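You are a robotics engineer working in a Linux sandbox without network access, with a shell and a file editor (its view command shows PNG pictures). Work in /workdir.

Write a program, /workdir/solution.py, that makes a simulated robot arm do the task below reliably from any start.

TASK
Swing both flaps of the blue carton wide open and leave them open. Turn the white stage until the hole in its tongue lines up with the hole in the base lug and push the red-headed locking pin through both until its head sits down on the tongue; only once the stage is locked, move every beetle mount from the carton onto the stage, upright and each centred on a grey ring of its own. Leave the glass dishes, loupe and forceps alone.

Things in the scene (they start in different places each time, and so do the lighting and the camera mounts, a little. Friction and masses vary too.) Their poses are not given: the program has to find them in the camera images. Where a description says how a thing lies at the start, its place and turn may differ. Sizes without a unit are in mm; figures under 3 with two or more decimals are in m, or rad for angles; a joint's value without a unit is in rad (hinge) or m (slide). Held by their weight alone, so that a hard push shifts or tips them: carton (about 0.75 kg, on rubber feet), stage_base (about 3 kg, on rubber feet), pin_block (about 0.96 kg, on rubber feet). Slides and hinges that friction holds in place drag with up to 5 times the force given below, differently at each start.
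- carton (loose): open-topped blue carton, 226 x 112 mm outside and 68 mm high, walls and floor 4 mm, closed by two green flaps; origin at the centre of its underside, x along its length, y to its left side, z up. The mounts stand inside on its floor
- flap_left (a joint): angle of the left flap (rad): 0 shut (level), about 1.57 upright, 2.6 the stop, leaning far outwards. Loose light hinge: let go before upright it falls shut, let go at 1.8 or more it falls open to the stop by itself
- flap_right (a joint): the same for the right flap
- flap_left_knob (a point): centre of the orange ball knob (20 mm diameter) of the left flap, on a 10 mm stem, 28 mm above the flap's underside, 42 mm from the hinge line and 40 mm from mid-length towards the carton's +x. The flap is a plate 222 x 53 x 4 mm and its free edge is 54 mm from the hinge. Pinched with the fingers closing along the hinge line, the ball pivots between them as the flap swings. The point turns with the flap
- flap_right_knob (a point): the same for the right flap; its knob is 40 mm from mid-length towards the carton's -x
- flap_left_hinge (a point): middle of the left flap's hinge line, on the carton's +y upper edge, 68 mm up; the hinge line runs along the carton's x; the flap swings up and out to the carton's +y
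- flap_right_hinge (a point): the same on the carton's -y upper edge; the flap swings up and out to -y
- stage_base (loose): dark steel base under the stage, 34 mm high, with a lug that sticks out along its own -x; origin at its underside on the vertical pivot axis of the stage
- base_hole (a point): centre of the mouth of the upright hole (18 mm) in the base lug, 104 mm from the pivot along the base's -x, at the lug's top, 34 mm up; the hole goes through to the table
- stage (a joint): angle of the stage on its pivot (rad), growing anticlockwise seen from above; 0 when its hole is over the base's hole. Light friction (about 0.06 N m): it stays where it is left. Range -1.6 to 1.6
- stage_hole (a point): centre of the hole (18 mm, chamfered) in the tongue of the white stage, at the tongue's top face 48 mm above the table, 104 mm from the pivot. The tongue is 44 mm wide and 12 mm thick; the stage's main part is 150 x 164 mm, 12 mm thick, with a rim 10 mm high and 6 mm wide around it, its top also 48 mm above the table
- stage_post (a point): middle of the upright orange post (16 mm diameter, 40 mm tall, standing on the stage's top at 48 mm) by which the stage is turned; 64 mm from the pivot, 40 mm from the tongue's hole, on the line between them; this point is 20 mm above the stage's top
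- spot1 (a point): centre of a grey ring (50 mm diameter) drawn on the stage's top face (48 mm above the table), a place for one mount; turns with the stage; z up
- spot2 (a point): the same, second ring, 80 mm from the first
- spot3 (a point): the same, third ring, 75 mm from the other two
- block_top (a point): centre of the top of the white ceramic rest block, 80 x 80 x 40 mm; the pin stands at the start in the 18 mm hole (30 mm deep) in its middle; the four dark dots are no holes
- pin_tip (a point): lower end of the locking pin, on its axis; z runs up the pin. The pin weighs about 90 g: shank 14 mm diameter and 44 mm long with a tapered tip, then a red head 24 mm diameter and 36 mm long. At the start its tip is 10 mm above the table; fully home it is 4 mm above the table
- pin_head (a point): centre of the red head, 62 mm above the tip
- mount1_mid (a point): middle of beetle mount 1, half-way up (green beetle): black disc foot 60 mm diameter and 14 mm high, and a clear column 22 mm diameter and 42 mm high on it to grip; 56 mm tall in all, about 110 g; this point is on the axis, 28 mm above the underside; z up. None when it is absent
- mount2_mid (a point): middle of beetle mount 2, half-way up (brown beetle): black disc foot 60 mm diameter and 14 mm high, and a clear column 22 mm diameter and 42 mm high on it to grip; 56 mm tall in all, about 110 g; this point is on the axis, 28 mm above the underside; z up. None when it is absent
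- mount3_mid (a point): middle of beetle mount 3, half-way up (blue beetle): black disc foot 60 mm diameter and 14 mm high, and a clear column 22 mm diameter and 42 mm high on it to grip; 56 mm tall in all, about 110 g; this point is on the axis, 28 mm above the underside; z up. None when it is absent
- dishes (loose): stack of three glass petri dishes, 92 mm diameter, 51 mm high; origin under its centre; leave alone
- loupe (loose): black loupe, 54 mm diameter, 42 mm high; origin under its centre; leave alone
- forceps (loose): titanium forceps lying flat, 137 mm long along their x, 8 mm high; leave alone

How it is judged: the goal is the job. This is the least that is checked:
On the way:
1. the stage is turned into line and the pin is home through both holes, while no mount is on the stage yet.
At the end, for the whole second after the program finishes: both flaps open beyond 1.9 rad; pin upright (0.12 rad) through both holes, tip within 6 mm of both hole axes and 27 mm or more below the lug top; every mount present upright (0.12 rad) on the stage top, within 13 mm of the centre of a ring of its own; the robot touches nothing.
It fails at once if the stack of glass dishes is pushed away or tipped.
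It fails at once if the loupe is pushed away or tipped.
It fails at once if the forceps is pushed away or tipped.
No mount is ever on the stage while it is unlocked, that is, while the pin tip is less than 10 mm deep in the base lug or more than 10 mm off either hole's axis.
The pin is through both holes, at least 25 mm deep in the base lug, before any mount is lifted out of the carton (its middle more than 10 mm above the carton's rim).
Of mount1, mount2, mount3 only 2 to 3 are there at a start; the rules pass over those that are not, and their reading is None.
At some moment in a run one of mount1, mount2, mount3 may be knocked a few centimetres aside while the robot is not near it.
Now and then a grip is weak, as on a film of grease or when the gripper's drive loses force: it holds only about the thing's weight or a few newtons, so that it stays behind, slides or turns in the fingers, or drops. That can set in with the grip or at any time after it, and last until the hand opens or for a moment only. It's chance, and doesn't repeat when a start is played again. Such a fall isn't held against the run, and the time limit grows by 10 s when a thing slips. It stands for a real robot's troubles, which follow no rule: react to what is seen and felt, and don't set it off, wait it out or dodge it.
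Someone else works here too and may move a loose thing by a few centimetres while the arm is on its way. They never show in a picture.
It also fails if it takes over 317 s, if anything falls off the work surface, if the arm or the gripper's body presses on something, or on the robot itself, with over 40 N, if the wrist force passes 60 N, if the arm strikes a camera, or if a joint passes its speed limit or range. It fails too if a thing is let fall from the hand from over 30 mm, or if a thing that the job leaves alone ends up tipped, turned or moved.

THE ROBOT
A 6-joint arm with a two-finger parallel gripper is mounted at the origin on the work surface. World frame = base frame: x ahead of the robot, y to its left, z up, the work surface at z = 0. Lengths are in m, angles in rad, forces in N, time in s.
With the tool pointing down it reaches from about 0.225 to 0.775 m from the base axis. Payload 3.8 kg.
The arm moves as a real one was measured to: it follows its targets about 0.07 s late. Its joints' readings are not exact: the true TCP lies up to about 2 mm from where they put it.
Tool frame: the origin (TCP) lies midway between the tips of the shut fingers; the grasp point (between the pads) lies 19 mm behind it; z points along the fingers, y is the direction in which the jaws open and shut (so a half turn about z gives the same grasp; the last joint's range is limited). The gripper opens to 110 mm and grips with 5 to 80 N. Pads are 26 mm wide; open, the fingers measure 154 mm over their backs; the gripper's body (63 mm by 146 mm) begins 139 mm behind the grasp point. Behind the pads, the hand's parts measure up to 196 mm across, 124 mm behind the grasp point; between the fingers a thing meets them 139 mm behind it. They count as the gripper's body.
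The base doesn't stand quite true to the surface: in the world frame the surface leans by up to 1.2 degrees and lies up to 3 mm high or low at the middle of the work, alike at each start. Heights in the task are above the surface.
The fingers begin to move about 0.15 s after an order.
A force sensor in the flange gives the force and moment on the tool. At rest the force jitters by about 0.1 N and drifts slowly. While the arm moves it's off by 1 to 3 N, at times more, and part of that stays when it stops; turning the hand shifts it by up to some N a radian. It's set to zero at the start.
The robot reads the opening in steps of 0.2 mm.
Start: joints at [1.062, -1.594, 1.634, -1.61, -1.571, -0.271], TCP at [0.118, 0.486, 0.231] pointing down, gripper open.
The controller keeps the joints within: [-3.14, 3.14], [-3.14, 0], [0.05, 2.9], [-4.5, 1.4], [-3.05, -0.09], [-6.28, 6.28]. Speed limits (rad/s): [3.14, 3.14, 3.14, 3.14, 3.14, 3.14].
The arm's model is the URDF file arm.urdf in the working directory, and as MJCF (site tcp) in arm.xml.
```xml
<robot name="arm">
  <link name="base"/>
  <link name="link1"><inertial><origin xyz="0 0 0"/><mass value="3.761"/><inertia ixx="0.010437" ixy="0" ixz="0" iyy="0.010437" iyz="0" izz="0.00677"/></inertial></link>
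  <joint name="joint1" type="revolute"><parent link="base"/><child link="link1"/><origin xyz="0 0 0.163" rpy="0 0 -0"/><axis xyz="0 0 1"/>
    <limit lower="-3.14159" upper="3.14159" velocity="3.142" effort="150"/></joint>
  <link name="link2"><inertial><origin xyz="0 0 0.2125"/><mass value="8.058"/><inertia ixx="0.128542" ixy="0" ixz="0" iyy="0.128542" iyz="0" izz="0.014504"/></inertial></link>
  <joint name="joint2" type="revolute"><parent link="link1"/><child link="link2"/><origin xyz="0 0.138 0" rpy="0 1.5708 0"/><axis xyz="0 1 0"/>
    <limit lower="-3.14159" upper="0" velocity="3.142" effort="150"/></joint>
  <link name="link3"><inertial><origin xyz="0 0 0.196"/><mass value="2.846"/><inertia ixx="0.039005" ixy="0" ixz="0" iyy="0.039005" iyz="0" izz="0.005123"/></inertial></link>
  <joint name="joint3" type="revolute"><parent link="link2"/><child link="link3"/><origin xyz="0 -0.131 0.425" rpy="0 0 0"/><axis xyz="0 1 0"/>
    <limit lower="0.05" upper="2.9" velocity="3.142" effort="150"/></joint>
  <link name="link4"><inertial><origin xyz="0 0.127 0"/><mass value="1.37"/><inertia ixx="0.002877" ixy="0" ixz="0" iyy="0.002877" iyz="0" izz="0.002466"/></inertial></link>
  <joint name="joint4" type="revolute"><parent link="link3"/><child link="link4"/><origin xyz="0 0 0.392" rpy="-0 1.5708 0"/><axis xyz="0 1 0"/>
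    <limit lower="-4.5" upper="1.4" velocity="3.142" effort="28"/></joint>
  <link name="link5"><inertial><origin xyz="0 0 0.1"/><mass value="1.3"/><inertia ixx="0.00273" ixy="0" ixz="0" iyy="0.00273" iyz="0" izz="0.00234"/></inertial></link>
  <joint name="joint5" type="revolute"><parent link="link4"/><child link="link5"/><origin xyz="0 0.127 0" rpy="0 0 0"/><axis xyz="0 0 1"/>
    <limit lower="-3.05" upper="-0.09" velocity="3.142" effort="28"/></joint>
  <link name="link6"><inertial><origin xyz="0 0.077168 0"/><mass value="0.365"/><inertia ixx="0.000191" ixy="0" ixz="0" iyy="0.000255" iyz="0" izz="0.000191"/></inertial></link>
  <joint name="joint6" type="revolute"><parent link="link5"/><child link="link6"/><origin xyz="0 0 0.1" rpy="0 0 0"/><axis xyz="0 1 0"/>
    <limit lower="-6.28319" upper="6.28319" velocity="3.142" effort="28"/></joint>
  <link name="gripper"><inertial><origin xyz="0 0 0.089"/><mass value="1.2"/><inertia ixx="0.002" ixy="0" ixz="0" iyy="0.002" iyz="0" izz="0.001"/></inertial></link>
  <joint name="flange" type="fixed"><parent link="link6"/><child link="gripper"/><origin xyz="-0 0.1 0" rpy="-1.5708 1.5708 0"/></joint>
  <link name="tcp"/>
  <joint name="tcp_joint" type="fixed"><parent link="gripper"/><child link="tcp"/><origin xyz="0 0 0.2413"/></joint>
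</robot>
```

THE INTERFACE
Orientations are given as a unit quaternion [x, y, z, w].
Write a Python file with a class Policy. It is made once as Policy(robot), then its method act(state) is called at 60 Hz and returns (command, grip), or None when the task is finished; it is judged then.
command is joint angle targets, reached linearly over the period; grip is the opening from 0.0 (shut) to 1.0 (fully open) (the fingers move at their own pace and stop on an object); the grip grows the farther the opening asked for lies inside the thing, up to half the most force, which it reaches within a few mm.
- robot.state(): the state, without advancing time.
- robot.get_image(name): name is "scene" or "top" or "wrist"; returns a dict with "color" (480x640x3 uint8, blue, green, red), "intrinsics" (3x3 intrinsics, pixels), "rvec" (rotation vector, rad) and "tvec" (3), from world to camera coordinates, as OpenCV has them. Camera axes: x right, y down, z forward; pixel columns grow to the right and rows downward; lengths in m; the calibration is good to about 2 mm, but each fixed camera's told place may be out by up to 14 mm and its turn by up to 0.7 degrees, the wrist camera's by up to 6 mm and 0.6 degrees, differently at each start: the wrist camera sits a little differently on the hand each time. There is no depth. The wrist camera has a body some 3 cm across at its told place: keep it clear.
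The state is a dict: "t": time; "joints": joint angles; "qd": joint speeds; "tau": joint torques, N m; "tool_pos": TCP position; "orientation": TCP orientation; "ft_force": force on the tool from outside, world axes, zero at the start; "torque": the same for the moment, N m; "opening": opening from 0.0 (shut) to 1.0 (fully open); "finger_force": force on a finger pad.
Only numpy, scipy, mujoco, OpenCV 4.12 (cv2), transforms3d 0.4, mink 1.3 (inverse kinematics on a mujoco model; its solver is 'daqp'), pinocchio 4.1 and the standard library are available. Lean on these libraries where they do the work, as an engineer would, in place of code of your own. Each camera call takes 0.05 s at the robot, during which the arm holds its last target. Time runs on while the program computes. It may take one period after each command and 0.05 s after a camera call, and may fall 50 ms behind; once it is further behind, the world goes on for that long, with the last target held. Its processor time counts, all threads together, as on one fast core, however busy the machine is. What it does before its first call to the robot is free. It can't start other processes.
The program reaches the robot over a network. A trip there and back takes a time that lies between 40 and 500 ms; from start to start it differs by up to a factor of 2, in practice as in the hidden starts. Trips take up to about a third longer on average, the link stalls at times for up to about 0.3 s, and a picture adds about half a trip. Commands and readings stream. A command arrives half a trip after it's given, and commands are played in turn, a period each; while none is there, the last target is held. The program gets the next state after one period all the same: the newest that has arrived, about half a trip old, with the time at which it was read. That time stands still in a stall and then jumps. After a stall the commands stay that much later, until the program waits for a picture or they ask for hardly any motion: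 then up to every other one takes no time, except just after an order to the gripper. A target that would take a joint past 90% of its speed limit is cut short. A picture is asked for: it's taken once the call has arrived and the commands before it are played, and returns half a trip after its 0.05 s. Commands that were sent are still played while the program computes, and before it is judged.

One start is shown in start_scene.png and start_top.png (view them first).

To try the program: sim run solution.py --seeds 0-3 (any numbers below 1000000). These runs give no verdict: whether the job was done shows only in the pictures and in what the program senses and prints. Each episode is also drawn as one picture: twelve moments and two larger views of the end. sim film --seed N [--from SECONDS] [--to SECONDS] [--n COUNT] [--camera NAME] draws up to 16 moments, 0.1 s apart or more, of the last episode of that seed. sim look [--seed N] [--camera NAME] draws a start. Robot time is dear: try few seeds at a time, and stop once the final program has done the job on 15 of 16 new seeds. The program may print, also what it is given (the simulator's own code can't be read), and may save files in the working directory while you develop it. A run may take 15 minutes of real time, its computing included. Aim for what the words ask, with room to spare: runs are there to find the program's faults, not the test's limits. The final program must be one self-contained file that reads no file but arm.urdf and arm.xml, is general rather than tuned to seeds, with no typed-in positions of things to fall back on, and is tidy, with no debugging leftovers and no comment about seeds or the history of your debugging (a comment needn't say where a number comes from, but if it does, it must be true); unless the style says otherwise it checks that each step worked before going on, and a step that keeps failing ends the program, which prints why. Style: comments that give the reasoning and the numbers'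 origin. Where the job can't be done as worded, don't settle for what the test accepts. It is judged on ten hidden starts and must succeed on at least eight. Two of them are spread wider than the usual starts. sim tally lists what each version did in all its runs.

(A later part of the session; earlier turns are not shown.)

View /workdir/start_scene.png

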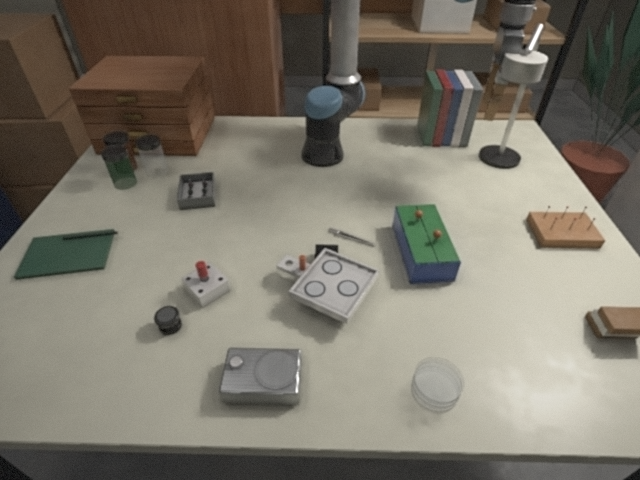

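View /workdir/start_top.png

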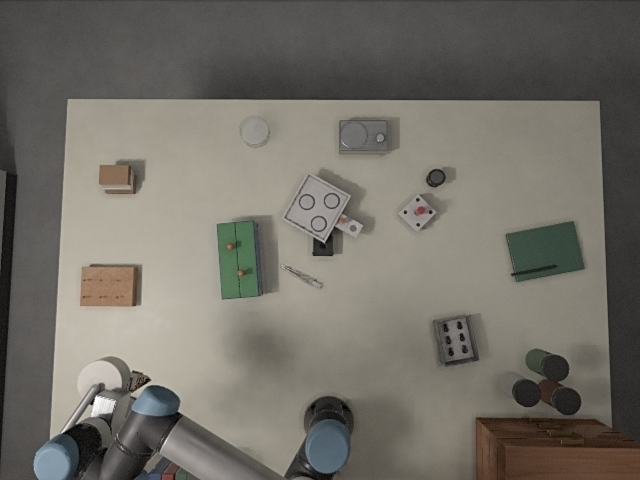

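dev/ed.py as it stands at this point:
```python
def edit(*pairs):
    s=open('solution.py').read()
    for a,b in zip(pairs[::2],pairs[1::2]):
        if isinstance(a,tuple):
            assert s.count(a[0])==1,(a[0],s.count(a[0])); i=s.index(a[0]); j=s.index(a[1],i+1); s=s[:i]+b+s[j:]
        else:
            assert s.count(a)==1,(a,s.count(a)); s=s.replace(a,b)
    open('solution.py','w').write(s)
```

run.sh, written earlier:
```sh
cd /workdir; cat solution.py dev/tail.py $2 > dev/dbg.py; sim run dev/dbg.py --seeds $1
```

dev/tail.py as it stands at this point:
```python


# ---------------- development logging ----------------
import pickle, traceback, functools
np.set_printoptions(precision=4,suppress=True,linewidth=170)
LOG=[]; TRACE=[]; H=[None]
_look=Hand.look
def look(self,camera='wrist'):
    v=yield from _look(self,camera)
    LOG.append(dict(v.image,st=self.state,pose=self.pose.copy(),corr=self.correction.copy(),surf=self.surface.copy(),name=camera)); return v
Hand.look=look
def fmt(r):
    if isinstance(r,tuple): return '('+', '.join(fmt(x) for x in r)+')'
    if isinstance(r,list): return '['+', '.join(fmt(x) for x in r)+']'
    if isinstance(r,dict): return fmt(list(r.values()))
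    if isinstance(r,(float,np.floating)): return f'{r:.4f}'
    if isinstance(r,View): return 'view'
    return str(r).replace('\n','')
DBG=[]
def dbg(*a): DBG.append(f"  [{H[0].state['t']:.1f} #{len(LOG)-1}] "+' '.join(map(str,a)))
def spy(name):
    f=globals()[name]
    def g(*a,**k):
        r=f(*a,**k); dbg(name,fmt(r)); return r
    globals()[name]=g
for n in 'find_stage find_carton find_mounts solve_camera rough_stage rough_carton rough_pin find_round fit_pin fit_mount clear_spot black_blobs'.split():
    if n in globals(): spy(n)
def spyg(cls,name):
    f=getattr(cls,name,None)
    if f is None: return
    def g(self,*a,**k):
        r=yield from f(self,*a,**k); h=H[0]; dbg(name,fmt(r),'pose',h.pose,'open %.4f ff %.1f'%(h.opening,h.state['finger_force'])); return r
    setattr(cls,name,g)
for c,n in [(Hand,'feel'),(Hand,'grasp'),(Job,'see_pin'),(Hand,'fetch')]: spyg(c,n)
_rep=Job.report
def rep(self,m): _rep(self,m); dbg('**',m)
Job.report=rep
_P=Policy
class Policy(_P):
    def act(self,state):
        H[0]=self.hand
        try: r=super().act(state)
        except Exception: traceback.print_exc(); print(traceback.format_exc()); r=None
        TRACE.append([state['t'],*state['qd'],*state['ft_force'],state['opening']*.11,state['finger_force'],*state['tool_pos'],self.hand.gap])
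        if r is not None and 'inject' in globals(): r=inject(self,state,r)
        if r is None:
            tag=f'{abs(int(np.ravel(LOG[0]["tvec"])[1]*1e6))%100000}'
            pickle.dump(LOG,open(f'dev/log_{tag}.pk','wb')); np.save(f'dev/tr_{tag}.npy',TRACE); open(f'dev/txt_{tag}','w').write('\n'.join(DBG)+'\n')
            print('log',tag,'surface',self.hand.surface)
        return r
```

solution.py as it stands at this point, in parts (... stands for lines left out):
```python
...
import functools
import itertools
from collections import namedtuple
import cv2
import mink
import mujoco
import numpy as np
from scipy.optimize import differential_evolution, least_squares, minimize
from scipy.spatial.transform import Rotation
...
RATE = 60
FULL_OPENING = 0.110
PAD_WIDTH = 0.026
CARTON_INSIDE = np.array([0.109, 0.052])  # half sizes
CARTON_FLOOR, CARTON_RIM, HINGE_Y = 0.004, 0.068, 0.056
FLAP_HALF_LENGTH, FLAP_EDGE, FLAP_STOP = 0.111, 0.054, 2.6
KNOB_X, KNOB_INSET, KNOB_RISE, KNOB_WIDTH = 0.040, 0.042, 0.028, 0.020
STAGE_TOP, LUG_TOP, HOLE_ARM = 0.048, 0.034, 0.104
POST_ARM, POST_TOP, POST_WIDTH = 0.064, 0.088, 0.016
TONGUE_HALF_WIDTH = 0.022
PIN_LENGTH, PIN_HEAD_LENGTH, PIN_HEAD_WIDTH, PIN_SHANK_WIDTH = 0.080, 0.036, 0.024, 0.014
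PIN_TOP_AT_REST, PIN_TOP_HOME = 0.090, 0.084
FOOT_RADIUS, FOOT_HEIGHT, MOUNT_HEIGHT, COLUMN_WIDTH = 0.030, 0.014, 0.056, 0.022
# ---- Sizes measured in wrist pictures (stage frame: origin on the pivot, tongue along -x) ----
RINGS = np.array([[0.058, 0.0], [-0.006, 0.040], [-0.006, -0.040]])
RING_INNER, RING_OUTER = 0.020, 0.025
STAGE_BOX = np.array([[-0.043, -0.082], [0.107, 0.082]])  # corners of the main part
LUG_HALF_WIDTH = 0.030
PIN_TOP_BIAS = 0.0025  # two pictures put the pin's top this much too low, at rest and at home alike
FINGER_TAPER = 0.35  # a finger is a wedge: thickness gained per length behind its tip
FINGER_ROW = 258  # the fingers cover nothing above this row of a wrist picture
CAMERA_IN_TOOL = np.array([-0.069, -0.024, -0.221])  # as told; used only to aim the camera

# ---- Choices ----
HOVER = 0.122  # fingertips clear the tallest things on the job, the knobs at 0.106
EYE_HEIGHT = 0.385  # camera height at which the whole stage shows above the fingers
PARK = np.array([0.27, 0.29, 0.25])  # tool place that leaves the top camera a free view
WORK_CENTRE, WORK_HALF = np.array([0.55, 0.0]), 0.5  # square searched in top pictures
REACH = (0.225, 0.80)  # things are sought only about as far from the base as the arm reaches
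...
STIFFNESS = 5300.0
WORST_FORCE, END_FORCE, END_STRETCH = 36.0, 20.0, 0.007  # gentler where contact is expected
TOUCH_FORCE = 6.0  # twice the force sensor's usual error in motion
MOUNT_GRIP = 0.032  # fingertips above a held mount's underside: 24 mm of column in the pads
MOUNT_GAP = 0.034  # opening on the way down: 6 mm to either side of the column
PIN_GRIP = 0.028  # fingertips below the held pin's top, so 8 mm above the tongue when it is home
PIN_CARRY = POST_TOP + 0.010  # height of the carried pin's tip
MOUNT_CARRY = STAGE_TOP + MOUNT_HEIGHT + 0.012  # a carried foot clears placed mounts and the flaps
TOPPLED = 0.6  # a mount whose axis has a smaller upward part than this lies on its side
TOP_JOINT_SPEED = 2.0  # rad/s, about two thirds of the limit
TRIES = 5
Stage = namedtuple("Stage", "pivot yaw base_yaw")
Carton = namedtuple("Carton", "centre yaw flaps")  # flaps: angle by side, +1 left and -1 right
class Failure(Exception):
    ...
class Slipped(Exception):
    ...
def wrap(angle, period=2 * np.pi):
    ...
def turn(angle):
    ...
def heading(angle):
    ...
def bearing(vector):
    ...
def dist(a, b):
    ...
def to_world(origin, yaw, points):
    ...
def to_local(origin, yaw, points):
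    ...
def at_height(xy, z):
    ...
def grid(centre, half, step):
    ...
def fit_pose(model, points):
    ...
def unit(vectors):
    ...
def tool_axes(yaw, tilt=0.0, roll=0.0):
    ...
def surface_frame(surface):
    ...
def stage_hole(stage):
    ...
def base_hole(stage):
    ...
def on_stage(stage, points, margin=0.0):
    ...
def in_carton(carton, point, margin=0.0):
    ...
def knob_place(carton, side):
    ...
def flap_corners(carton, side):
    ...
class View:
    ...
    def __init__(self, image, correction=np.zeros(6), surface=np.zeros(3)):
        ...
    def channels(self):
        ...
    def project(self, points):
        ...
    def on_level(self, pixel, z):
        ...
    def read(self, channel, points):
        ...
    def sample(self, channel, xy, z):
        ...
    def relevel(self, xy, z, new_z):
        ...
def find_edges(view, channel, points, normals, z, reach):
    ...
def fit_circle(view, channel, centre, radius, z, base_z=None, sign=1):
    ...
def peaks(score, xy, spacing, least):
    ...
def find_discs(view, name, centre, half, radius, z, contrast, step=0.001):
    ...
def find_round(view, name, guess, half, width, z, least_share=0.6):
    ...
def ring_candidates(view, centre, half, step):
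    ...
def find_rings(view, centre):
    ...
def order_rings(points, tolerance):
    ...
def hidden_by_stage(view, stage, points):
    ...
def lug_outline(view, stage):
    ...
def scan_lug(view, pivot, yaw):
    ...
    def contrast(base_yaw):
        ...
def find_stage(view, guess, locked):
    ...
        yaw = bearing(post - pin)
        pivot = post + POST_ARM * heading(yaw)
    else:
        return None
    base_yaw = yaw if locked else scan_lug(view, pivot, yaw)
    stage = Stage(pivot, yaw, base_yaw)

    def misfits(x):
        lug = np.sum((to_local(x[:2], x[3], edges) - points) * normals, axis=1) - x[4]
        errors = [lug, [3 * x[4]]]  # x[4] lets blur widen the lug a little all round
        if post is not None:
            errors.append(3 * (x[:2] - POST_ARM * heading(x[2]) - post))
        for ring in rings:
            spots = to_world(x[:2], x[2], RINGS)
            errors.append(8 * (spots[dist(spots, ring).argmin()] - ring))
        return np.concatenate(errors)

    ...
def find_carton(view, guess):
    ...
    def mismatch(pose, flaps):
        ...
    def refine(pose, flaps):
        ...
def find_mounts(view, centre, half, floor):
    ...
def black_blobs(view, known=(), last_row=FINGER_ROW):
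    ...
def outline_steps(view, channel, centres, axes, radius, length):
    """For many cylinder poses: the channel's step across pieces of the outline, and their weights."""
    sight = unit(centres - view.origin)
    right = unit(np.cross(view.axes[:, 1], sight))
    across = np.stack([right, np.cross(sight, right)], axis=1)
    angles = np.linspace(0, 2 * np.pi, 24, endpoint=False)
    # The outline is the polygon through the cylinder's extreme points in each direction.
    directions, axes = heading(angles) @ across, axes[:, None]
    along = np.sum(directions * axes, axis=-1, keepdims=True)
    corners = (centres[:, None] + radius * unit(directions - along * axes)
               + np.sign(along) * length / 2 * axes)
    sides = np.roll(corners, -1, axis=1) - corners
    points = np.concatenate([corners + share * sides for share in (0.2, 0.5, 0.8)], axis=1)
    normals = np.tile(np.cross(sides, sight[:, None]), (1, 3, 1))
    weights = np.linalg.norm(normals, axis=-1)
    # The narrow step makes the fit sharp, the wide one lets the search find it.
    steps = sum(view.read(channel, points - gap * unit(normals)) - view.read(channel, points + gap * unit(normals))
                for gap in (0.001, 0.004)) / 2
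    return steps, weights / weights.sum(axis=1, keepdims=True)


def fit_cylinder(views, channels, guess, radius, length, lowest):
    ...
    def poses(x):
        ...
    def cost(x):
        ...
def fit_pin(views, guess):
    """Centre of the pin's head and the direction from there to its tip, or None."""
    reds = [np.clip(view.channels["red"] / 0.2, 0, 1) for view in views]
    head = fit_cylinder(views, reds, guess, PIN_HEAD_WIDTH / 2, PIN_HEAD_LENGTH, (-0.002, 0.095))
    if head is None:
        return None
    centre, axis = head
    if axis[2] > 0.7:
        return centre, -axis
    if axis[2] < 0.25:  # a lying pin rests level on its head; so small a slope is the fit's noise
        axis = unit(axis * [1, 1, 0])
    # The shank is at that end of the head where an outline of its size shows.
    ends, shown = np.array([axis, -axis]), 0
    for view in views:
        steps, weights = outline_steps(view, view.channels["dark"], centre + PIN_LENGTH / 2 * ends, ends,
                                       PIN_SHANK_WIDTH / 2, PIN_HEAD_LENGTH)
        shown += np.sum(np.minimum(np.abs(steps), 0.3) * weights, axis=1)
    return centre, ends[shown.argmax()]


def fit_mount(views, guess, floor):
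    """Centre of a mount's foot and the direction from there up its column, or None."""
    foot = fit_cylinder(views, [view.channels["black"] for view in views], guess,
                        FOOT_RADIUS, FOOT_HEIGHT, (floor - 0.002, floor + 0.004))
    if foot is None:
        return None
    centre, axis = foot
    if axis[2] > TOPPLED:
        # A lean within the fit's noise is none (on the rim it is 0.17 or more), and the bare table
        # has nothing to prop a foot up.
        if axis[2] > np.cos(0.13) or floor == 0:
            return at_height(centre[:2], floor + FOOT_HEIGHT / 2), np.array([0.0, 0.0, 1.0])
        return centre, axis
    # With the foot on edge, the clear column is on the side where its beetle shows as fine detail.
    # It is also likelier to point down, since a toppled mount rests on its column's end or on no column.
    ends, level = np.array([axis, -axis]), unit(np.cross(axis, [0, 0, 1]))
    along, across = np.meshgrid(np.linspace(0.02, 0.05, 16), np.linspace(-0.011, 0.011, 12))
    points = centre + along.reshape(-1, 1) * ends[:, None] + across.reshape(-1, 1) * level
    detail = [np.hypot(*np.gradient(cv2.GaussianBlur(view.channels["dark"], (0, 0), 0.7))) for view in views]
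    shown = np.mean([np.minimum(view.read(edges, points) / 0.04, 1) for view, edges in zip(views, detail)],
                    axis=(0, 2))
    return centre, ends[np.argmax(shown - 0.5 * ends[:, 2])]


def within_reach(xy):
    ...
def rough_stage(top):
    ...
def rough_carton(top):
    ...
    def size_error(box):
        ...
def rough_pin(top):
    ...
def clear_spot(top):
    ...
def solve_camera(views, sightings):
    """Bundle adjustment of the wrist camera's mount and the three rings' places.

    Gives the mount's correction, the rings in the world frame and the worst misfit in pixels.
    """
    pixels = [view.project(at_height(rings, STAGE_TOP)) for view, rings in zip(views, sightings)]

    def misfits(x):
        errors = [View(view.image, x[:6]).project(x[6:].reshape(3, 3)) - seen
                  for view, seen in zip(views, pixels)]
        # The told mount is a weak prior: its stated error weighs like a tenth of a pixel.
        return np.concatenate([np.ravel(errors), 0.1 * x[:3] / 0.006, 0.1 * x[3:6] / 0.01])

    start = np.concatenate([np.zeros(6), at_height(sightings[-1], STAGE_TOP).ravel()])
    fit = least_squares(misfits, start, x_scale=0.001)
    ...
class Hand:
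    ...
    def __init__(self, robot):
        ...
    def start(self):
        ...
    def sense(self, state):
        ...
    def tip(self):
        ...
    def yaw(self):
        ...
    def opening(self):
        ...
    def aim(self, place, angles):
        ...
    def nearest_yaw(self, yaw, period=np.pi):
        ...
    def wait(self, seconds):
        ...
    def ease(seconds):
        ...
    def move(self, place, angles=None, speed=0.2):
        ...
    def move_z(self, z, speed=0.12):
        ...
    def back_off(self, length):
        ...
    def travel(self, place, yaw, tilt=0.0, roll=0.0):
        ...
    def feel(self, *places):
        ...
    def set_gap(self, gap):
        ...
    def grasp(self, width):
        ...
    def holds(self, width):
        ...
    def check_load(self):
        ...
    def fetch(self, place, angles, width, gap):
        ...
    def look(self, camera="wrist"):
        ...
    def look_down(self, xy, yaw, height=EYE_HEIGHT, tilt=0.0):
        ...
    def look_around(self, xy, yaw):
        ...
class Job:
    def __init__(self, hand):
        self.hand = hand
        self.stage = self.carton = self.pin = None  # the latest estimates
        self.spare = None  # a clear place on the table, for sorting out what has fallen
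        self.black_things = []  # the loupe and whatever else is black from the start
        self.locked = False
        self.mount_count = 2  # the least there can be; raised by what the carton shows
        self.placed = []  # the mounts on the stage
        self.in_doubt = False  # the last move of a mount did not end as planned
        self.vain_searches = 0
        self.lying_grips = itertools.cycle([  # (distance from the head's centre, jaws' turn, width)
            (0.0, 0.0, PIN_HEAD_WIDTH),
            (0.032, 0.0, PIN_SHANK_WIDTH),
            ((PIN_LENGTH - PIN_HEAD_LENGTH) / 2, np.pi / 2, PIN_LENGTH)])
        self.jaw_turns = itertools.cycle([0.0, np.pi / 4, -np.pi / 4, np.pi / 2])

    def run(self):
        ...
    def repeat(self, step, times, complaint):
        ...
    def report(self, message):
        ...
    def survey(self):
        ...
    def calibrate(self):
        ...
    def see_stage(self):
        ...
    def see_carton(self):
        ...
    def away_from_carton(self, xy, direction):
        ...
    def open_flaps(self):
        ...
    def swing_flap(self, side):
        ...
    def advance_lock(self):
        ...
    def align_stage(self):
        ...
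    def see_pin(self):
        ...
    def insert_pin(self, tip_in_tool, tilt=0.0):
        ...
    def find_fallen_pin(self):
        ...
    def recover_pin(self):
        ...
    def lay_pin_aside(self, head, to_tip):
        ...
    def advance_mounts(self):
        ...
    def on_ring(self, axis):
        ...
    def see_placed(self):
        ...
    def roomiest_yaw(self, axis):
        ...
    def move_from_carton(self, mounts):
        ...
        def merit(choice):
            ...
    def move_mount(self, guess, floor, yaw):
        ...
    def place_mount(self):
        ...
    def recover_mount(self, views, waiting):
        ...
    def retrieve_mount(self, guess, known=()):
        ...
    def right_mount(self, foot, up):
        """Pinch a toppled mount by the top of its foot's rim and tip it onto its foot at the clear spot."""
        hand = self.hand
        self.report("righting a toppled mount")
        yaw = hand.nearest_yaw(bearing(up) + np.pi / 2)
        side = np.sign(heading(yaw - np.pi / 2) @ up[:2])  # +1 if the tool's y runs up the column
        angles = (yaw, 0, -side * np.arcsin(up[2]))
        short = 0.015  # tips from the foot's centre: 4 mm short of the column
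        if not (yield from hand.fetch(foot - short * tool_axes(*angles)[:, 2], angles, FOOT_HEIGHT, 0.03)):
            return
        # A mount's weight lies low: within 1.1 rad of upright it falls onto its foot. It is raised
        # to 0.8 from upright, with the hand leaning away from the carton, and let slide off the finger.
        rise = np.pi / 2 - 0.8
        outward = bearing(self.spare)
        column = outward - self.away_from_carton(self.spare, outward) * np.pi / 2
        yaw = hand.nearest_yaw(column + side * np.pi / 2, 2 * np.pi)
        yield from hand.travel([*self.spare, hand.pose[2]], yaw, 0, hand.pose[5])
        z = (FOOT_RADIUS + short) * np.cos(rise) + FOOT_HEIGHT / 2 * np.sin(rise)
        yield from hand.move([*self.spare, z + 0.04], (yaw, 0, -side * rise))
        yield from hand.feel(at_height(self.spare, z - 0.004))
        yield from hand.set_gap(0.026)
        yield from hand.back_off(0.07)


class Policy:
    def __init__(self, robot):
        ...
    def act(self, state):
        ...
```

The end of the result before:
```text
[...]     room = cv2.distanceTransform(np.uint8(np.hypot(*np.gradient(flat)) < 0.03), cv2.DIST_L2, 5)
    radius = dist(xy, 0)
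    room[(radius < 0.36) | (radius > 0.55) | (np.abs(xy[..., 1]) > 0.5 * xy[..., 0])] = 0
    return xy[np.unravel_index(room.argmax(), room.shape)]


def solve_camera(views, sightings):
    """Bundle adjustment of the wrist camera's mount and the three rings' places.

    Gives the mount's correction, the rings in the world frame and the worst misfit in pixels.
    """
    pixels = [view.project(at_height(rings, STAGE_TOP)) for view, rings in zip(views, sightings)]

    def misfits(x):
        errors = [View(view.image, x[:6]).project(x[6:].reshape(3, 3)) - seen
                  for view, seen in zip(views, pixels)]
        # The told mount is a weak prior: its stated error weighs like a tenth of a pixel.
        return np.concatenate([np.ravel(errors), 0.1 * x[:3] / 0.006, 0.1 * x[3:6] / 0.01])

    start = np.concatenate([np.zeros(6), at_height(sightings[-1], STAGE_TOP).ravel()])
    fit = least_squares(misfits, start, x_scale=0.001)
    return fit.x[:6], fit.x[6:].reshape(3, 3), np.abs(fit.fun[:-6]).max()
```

```bash
cd /workdir; rm -f dev/log_64121.pk; sim film --seed 110 --from 117 --to 128 --n 12 --camera wrist;  cp $(ls -t pics/* | head -1) m2.png
```

View /workdir/m2.png

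```text
picture: /workdir/pics/part_1_110.png
```

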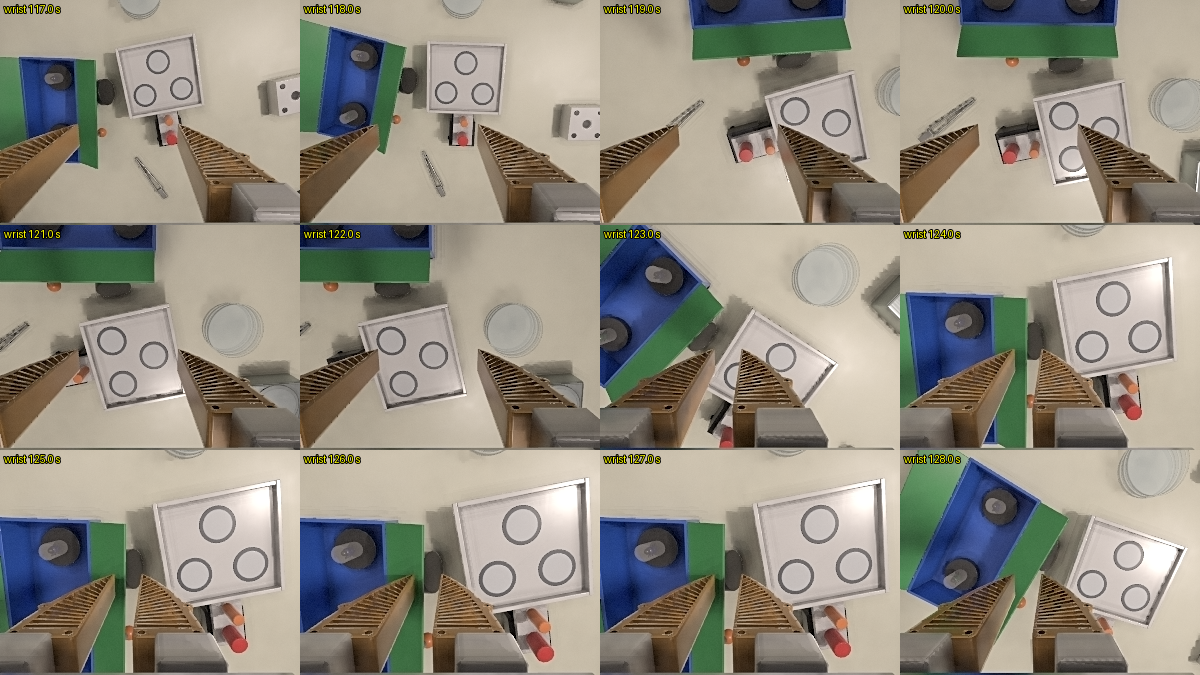

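```bash
cd /workdir; cat > dev/e11.py <<'E'
from ed import edit
edit('FINGER_ROW = 258  # the fingers cover nothing above this row of a wrist picture','FINGER_ROW = 240  # the fingertips show at about rows 247 to 265 of a wrist picture, by the camera\'s mount',
('        angles = (yaw, 0, -side * np.arcsin','        # A mount\'s weight'),'''        short = 0.015  # tips from the foot's centre: 4 mm short of the column
        # The hand leans with the foot. If something overhangs it, later tries come upright or from
        # the other side with wider jaws, whose closing then turns the foot into line.
        roll, share = -side * np.arcsin(up[2]), next(self.lean_shares)
        rim = foot - (short + 0.007) * tool_axes(yaw, 0, roll)[:, 2]
        angles = (yaw, 0, share * roll)
        place = rim + 0.007 * tool_axes(*angles)[:, 2]
        if not (yield from hand.fetch(place, angles, FOOT_HEIGHT, 0.03 if share == 1 else 0.036)):
            return
''',
('        self.lying_grips =','    def run'),'''        # A grip on a fallen thing may find no room, so each try takes the next variant.
        self.lying_grips = itertools.cycle([  # distance from the pin head's centre, jaws' turn, width
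            (0.0, 0.0, PIN_HEAD_WIDTH),
            (0.032, 0.0, PIN_SHANK_WIDTH),
            ((PIN_LENGTH - PIN_HEAD_LENGTH) / 2, np.pi / 2, PIN_LENGTH)])
        self.jaw_turns = itertools.cycle([0.0, np.pi / 4, -np.pi / 4, np.pi / 2])
        self.lean_shares = itertools.cycle([1.0, 0.0, -1.0])

''',
'''    steps = sum(view.read(channel, points - gap * unit(normals)) - view.read(channel, points + gap * unit(normals))
                for gap in (0.001, 0.004)) / 2''','''    steps = sum(view.read(channel, points - gap) - view.read(channel, points + gap)
                for gap in (0.001 * unit(normals), 0.004 * unit(normals))) / 2''',
'''    # It is also likelier to point down, since a toppled mount rests on its column's end or on no column.''',
'''    # It is unlikely to point up, since a toppled mount rests on the column's end or on the rim alone.''',
"a lying pin rests level on its head; so small a slope is the fit's noise","a lying pin rests about level; so small a slope is mostly the fit's noise",
'''        errors = [lug, [3 * x[4]]]  # x[4] lets blur widen the lug a little all round
''','''        errors = [lug, [3 * x[4]]]
''','''    def misfits(x):
        lug =''','''    def misfits(x):
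        """x: pivot, yaw, base yaw and the lug's widening by blur. Circles weigh as several edge points."""
        lug =''')
E
python3 dev/e11.py; python3 -m pyflakes solution.py 2>&1 | head; awk 'length>112{print FILENAME":"NR": "length}' solution.py; wc -l solution.py; sed -n '/^class Hand/,/^# ====.*The job/p' solution.py | head -0; sed -n '/# ---- Mounts/,$p' solution.py
```

```text
1368 solution.py
    # ---- Mounts ----

    def advance_mounts(self):
        """Count the mounts, then fetch or put right one of them. True once all are seen on rings."""
        carton_view, waiting = yield from self.open_flaps()
        if waiting and len(waiting) + len(self.placed) >= self.mount_count and not self.in_doubt:
            yield from self.move_from_carton(waiting)
            return False
        stage_view = yield from self.see_placed()
        self.in_doubt = True
        if len(waiting) + len(self.placed) < self.mount_count:
            if (yield from self.recover_mount([stage_view, carton_view], waiting)):
                return False
        astray = [axis for axis in self.placed if not self.on_ring(axis)]
        if astray:
            yield from self.move_mount(astray[0], STAGE_TOP, self.roomiest_yaw(astray[0]))
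        elif waiting:
            yield from self.move_from_carton(waiting)
        elif len(self.placed) >= self.mount_count:
            return True
        else:
            self.vain_searches += 1
            if self.vain_searches == 2:
                raise Failure("a mount is lost: it is not in the carton, on the stage or near where it fell")
        return False

    def on_ring(self, axis):
        """Centred well within the 13 mm allowed; further off, it could also crowd the next ring."""
        return dist(to_world(self.stage.pivot, self.stage.yaw, RINGS), axis).min() < 0.005

    def see_placed(self):
        """Measure the stage and the mounts that stand flat on it, clear of its rim."""
        view = yield from self.see_stage()
        centre = to_world(self.stage.pivot, self.stage.yaw, STAGE_BOX.mean(0))
        self.placed = [axis for axis in find_mounts(view, centre, 0.09, STAGE_TOP)
                       if on_stage(self.stage, axis, -FOOT_RADIUS - 0.003)]
        return view

    def roomiest_yaw(self, axis):
        """The yaw at which the fingers pass furthest from the post, the carton and the other mounts."""
        stage = self.stage
        others = np.array([stage.pivot - POST_ARM * heading(stage.yaw), self.carton.centre]
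                          + [other for other in self.placed if dist(other, axis) > FOOT_RADIUS])
        nearest = others[dist(others, axis).argmin()]
        return self.hand.nearest_yaw(bearing(nearest - axis))

    def move_from_carton(self, mounts):
        """Take the mount, and the turn of the hand, that leave the fingers the most room."""
        hand, carton = self.hand, self.carton
        at_rim = MOUNT_GAP / 2 + FINGER_TAPER * (CARTON_RIM - CARTON_FLOOR - MOUNT_GRIP)
        corners = np.array(list(itertools.product((-PAD_WIDTH / 2, PAD_WIDTH / 2), (-at_rim, at_rim))))

        def merit(choice):
            axis, yaw = choice
            outline = to_local(carton.centre, carton.yaw, to_world(axis, yaw, corners))
            room = np.min(CARTON_INSIDE - np.abs(outline))
            # Second comes a camera over the open carton, whose walls then hide little of the foot.
            eye = axis + (tool_axes(yaw) @ CAMERA_IN_TOOL)[:2]
            outside = max(np.max(np.abs(to_local(carton.centre, carton.yaw, eye)) - CARTON_INSIDE), 0)
            effort = abs(hand.nearest_yaw(yaw, 2 * np.pi) - hand.yaw)
            return min(room, 0.008) - 0.1 * outside - 0.001 * effort

        axis, yaw = max(itertools.product(mounts, np.radians(np.arange(-180, 180, 10))), key=merit)
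        yield from self.move_mount(axis, CARTON_FLOOR, hand.nearest_yaw(yaw, 2 * np.pi))

    def move_mount(self, guess, floor, yaw):
        """Take the upright mount at the guess to a ring, unless a last look finds it has been moved."""
        hand = self.hand
        self.report("picking up a mount")
        self.in_doubt = True
        hand.gap = 0.07
        yield from hand.travel([*guess, HOVER + 0.005], yaw)
        seen = find_mounts((yield from hand.look()), guess, 0.012, floor)
        if seen and dist(seen[0], guess) > 0.005:
            return
        if seen:
            axis = (seen[0] + guess) / 2
            hand.gap = MOUNT_GAP
            yield from hand.move([*axis, max(floor + MOUNT_HEIGHT + 0.008, CARTON_RIM + 0.006)], speed=0.06)
            if (yield from hand.feel(at_height(axis, floor + MOUNT_GRIP))):
                if (yield from hand.grasp(COLUMN_WIDTH)):
                    yield from hand.move_z(MOUNT_CARRY + MOUNT_GRIP, 0.08)
                    yield from self.place_mount()
                return
        yield from self.retrieve_mount(guess)  # it is gone, or does not stand as flat as it seemed

    def place_mount(self):
        """Stand the held mount on a ring that is seen to be free, or else on the clear spot."""
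        hand = self.hand
        view = yield from self.see_placed()
        visible = find_rings(view, self.stage.pivot)
        free = [ring for ring in to_world(self.stage.pivot, self.stage.yaw, RINGS)
                if np.any(dist(visible, ring) < 0.004)
                and all(dist(ring, axis) > 2 * FOOT_RADIUS + 0.003 for axis in self.placed)]
        spot, floor = (free[0], STAGE_TOP) if free else (self.spare, 0.0)
        yield from hand.move([*spot, hand.pose[2]])
        yield from hand.move_z(floor + MOUNT_GRIP + 0.025)  # allows for a slide in the fingers
        yield from hand.feel(at_height(spot, floor + MOUNT_GRIP - 0.002))
        yield from hand.set_gap(0.04)
        if free:
            self.placed.append(spot)
            self.in_doubt = False

    def recover_mount(self, views, waiting):
        """Seek a mount seen neither in the carton nor on the stage. True if one was found and handled."""
        hand = self.hand
        self.report("a mount is missing")
        hand.gap = FULL_OPENING
        known = ([(at_height(axis, CARTON_FLOOR + FOOT_HEIGHT), 0.036) for axis in waiting]
                 + [(at_height(axis, STAGE_TOP + FOOT_HEIGHT), 0.036) for axis in self.placed]
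                 + [(at_height(base_hole(self.stage), LUG_TOP - 0.01), 0.05)])
        tried = list(self.black_things)
        lost_at = self.carton.centre if hand.last_held is None else hand.last_held
        # First the pictures in hand, then two from higher up, taken with the tool on the robot's side.
        for wide_yaw in (None, bearing(-lost_at), bearing(-lost_at) + np.pi / 2):
            if wide_yaw is not None:
                views = [(yield from hand.look_down(lost_at, hand.nearest_yaw(wide_yaw, 2 * np.pi), 0.5))]
            for guess in [blob for view in views for blob in black_blobs(view, known)]:
                if within_reach(guess) and all(dist(guess, other) > 0.04 for other in tried):
                    tried.append(guess)
                    if (yield from self.retrieve_mount(guess, known)):
                        return True
                    if len(waiting) + len(self.placed) >= self.mount_count:
                        return False
        return False

    def retrieve_mount(self, guess, known=()):
        """Measure a mount in any attitude and pick it up. False if none at the guess needs that."""
        hand = self.hand
        hand.gap = FULL_OPENING
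        views = yield from hand.look_around(guess, hand.nearest_yaw(self.carton.yaw + np.pi / 2))
        guess = min(black_blobs(views[1], known), key=lambda blob: dist(blob, guess), default=guess)
        floor = (STAGE_TOP if on_stage(self.stage, guess, -0.003)
                 else CARTON_FLOOR if in_carton(self.carton, guess) else 0.0)
        pose = fit_mount(views, guess, floor)
        if pose is None:
            return False
        foot, up = pose
        if up[2] == 1 and self.on_ring(foot[:2]):  # a shadow hid it from the single picture
            self.placed = [axis for axis in self.placed if dist(axis, foot[:2]) > FOOT_RADIUS] + [foot[:2]]
            return False
        if up[2] < TOPPLED:
            yield from self.right_mount(foot, up)
            return True
        self.report("picking up a stray mount")
        # The fingers go along the column, turned about it a little more at each try.
        yaw = hand.nearest_yaw(self.roomiest_yaw(foot[:2]) + next(self.jaw_turns))
        ahead, left = to_local(0, yaw, -up[:2])
        angles = (yaw, np.arctan2(ahead, up[2]), np.arcsin(left))
        place = foot + (MOUNT_GRIP - FOOT_HEIGHT / 2) * up
        if (yield from hand.fetch(place, angles, COLUMN_WIDTH, MOUNT_GAP + 0.004)):
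            yield from self.place_mount()
        return True

    def right_mount(self, foot, up):
        """Pinch a toppled mount by the top of its foot's rim and tip it onto its foot at the clear spot."""
        hand = self.hand
        self.report("righting a toppled mount")
        yaw = hand.nearest_yaw(bearing(up) + np.pi / 2)
        side = np.sign(heading(yaw - np.pi / 2) @ up[:2])  # +1 if the tool's y runs up the column
        short = 0.015  # tips from the foot's centre: 4 mm short of the column
        # The hand leans with the foot. If something overhangs it, later tries come upright or from
        # the other side with wider jaws, whose closing then turns the foot into line.
        roll, share = -side * np.arcsin(up[2]), next(self.lean_shares)
        rim = foot - (short + 0.007) * tool_axes(yaw, 0, roll)[:, 2]
        angles = (yaw, 0, share * roll)
        place = rim + 0.007 * tool_axes(*angles)[:, 2]
        if not (yield from hand.fetch(place, angles, FOOT_HEIGHT, 0.03 if share == 1 else 0.036)):
            return
        # A mount's weight lies low: within 1.1 rad of upright it falls onto its foot. It is raised
        # to 0.8 from upright, with the hand leaning away from the carton, and let slide off the finger.
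        rise = np.pi / 2 - 0.8
        outward = bearing(self.spare)
        column = outward - self.away_from_carton(self.spare, outward) * np.pi / 2
        yaw = hand.nearest_yaw(column + side * np.pi / 2, 2 * np.pi)
        yield from hand.travel([*self.spare, hand.pose[2]], yaw, 0, hand.pose[5])
        z = (FOOT_RADIUS + short) * np.cos(rise) + FOOT_HEIGHT / 2 * np.sin(rise)
        yield from hand.move([*self.spare, z + 0.04], (yaw, 0, -side * rise))
        yield from hand.feel(at_height(self.spare, z - 0.004))
        yield from hand.set_gap(0.026)
        yield from hand.back_off(0.07)


class Policy:
    def __init__(self, robot):
        cv2.setNumThreads(1)  # the time of all threads counts, so more of them gain nothing
        self.hand = Hand(robot)
        self.script = Job(self.hand).run()
        self.sent = None

    def act(self, state):
        hand = self.hand
        hand.sense(state)
        if self.sent is None or np.allclose(self.sent, hand.arm.q, rtol=0, atol=1e-9):
            try:
                next(self.script)
            except StopIteration:
                return None
        # Where a path asks for fast joints, as near the edge of reach, the script waits for them.
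        step = hand.arm.q - (state["joints"] if self.sent is None else self.sent)
        too_fast = max(np.abs(step).max() * RATE / TOP_JOINT_SPEED, 1.0)
        self.sent = hand.arm.q - step + step / too_fast
        return self.sent, hand.gap / FULL_OPENING
```

```bash
cd /workdir; cat > dev/e12.py <<'E'
from ed import edit
edit('''        guess = min(black_blobs(views[1], known), key=lambda blob: dist(blob, guess), default=guess)
''','''        guess = next((blob for blob in black_blobs(views[1], known) if dist(blob, guess) < 0.035), guess)
''',
('        if len(waiting) + len(self.placed) < self.mount_count:\n            if (yield','        elif len(self.placed) >='),'''        astray = [axis for axis in self.placed if not self.on_ring(axis)]
        if astray:
            yield from self.move_mount(astray[0], STAGE_TOP, self.roomiest_yaw(astray[0]))
        elif (len(waiting) + len(self.placed) < self.mount_count
              and (yield from self.recover_mount([stage_view, carton_view], waiting))):
            return False
        elif waiting:
            yield from self.move_from_carton(waiting)
''',
'''        # A mount's weight lies low: within 1.1 rad of upright it falls onto its foot. It is raised
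        # to 0.8 from upright, with the hand leaning away from the carton, and let slide off the finger.''',
'''        # Even of uniform density, a mount would fall onto its foot from 1.1 rad off upright. It is
        # raised to 0.8, with the hand leaning away from the carton, and let slide off the finger.''')
E
python3 dev/e12.py; sed -i 's/pickle.dump(LOG,/pickle.dump(LOG[:60],/' dev/tail.py; sed 's/^PLAN=.*/PLAN=dict(pin=[],mount=[(2.38,2.42)],knob=[],post=[])/' dev/i3.py > dev/i4.py; sh dev/run.sh 110 dev/i4.py; sed -n '/INJECT/,$p' dev/txt_64121 | grep -E "fit_|fetch|grasp|feel False|\*\*" | cut -c1-150
```

```text
seed 110: ran (275.74 s, 8.98 s of it while the program computed)
  peaks (forces smoothed over 0.04 s; joint_speed as a share of its limit): {'wrist_N': 23.83, 'joint_speed': 0.56}; upsets: ['mount2 knocked at 45.8 s']
  printed:
    17 s: opening the left flap
    26 s: opening the right flap
    39 s: turning the stage by -0.481 rad
    54 s: picking up the pin
    76 s: the stage is locked
    79 s: picking up a mount
    INJECT mount at 86.5 (+2.4) [ 0.6091  0.1153  0.164  -4.5705  0.      0.    ]
    88 s: it slipped out of the fingers
    93 s: a mount is missing
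    99 s: righting a toppled mount
    108 s: a mount is missing
    112 s: righting a toppled mount
    121 s: a mount is missing
    125 s: righting a toppled mount
    134 s: a mount is missing
    138 s: righting a toppled mount
    147 s: a mount is missing
    150 s: righting a toppled mount
    160 s: a mount is missing
    163 s: righting a toppled mount
    173 s: a mount is missing
    176 s: righting a toppled mount
    186 s: a mount is missing
    189 s: righting a toppled mount
    199 s: a mount is missing
    202 s: righting a toppled mount
    212 s: a mount is missing
    215 s: picking up a stray mount
    224 s: a mount is missing
    227 s: righting a toppled mount
    237 s: a mount is missing
    241 s: righting a toppled mount
    251 s: a mount is missing
    254 s: righting a toppled mount
    264 s: a mount is missing
    267 s: righting a toppled mount
    274 s: stopped: not every mount could be put on a ring
    log 64121 surface [-0.0082  0.0117 -0.0026]
seed 110 drawn, picture: /workdir/pics/film_39_110.png
1 run
  [88.0 #24] ** it slipped out of the fingers
  [92.6 #26] ** a mount is missing
  [98.7 #30] fit_mount ([0.5996 0.1593 0.0285], [-0.0518 -0.9976 -0.0465])
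  [98.7 #30] ** righting a toppled mount
  [104.1 #30] feel False pose [ 0.5995  0.1565  0.0875 -3.1935  0.     -0.0465] open 0.0300 ff 4.0
  [104.6 #30] fetch False pose [ 0.5994  0.1549  0.122  -3.1935  0.     -0.0465] open 0.0300 ff 0.0
  [108.3 #32] ** a mount is missing
  [111.7 #35] fit_mount ([0.5998 0.1611 0.0284], [-0.0298 -0.9987 -0.0411])
  [111.7 #35] ** righting a toppled mount
  [117.1 #35] feel False pose [ 0.5997  0.1602  0.0844 -3.1714  0.      0.    ] open 0.0360 ff 4.4
  [117.6 #35] fetch False pose [ 0.5997  0.1602  0.122  -3.1714  0.      0.    ] open 0.0360 ff 0.0
  [121.2 #37] ** a mount is missing
  [124.5 #40] fit_mount ([0.5993 0.1604 0.028 ], [-0.0485 -0.9988 -0.0036])
  [124.5 #40] ** righting a toppled mount
  [130.1 #40] feel False pose [ 0.5993  0.1604  0.0847 -3.1901  0.      0.0036] open 0.0360 ff 4.1
  [130.6 #40] fetch False pose [ 0.5993  0.1606  0.122  -3.1901  0.      0.0036] open 0.0360 ff 0.0
  [134.2 #42] ** a mount is missing
  [137.5 #45] fit_mount ([0.5992 0.1605 0.0282], [-0.0406 -0.9992 -0.0042])
  [137.5 #45] ** righting a toppled mount
  [142.8 #45] feel False pose [ 0.5992  0.1603  0.0865 -3.1822  0.     -0.0042] open 0.0300 ff 3.7
  [143.3 #45] fetch False pose [ 0.5992  0.1601  0.122  -3.1822  0.     -0.0042] open 0.0300 ff 0.0
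  [146.8 #47] ** a mount is missing
  [150.1 #50] fit_mount ([0.5991 0.1613 0.0284], [-0.0456 -0.9974 -0.0554])
  [150.1 #50] ** righting a toppled mount
  [155.7 #50] feel False pose [ 0.5991  0.1601  0.0845 -3.1872  0.      0.    ] open 0.0360 ff 4.4
  [156.1 #50] fetch False pose [ 0.5991  0.1601  0.122  -3.1872  0.      0.    ] open 0.0360 ff 0.0
  [159.8 #52] ** a mount is missing
  [163.1 #55] fit_mount ([0.5993 0.1608 0.0286], [-0.0578 -0.9919 -0.1131])
  [163.1 #55] ** righting a toppled mount
  [168.6 #55] feel False pose [ 0.5994  0.1623  0.0856 -3.1997  0.      0.1133] open 0.0360 ff 4.7
  [169.1 #55] fetch False pose [ 0.5996  0.1665  0.122  -3.1997  0.      0.1133] open 0.0360 ff 0.0
  [172.8 #57] ** a mount is missing
  [176.2 #60] fit_mount ([0.5992 0.1613 0.0283], [-0.0415 -0.998  -0.0475])
  [176.2 #60] ** righting a toppled mount
  [181.4 #60] feel False pose [ 0.5991  0.1585  0.0867 -3.1832  0.     -0.0475] open 0.0300 ff 3.9
  [181.9 #60] fetch False pose [ 0.599   0.1568  0.122  -3.1832  0.     -0.0475] open 0.0300 ff 0.0
  [185.5 #62] ** a mount is missing
  [189.1 #65] fit_mount ([0.5986 0.1612 0.0285], [-0.0413 -0.9952 -0.0884])
  [189.1 #65] ** righting a toppled mount
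  [194.6 #65] feel False pose [ 0.5986  0.1593  0.0858 -3.1831  0.      0.    ] open 0.0360 ff 5.3
  [195.1 #65] fetch False pose [ 0.5986  0.1593  0.122  -3.1831  0.      0.    ] open 0.0360 ff 0.0
  [198.6 #67] ** a mount is missing
  [202.0 #70] fit_mount ([0.5992 0.1611 0.0291], [-0.045  -0.9979 -0.0472])
  [202.0 #70] ** righting a toppled mount
  [207.9 #70] feel False pose [ 0.5993  0.1617  0.0847 -3.1867  0.      0.0472] open 0.0360 ff 4.2
  [208.4 #70] fetch False pose [ 0.5993  0.1634  0.122  -3.1867  0.      0.0472] open 0.0360 ff 0.0
  [212.0 #72] ** a mount is missing
  [215.3 #75] fit_mount ([0.5983 0.1434 0.007 ], [0. 0. 1.])
  [215.3 #75] ** picking up a stray mount
  [220.7 #75] feel False pose [ 0.5983  0.1434  0.067  -1.2699  0.      0.    ] open 0.0381 ff 1.6
  [221.4 #75] fetch False pose [ 0.5983  0.1434  0.122  -1.2699  0.      0.    ] open 0.0381 ff 0.0
  [224.1 #77] ** a mount is missing
  [227.4 #80] fit_mount ([0.5987 0.1621 0.0286], [-0.039  -0.9942 -0.0999])
  [227.4 #80] ** righting a toppled mount
  [233.2 #80] feel False pose [ 0.5985  0.1561  0.088  -3.1808  0.     -0.1   ] open 0.0300 ff 3.5
  [233.7 #80] fetch False pose [ 0.5983  0.1527  0.122  -3.1808  0.     -0.1   ] open 0.0300 ff 0.0
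  [237.4 #82] ** a mount is missing
  [240.7 #85] fit_mount ([0.5993 0.1626 0.0284], [-0.0538 -0.9971 -0.0536])
  [240.7 #85] ** righting a toppled mount
  [246.4 #85] feel False pose [ 0.5992  0.1614  0.0845 -3.1955  0.      0.    ] open 0.0360 ff 4.4
  [246.9 #85] fetch False pose [ 0.5992  0.1614  0.122  -3.1955  0.      0.    ] open 0.0360 ff 0.0
  [250.6 #87] ** a mount is missing
  [253.9 #90] fit_mount ([0.5993 0.1615 0.0289], [-0.0565 -0.9909 -0.122 ])
  [253.9 #90] ** righting a toppled mount
  [259.5 #90] feel False pose [ 0.5994  0.163   0.0851 -3.1985  0.      0.1223] open 0.0360 ff 6.7
  [260.0 #90] fetch False pose [ 0.5997  0.1675  0.122  -3.1985  0.      0.1223] open 0.0360 ff 0.0
  [263.8 #92] ** a mount is missing
  [267.1 #95] fit_mount ([0.599  0.1622 0.0285], [-0.035  -0.9967 -0.0728])
  [267.1 #95] ** righting a toppled mount
  [273.3 #95] feel False pose [ 0.5988  0.158   0.0873 -3.1767  0.     -0.0729] open 0.0300 ff 3.6
  [273.8 #95] fetch False pose [ 0.5987  0.1554  0.122  -3.1767  0.     -0.0729] open 0.0300 ff 0.0
  [273.8 #95] ** stopped: not every mount could be put on a ring
```

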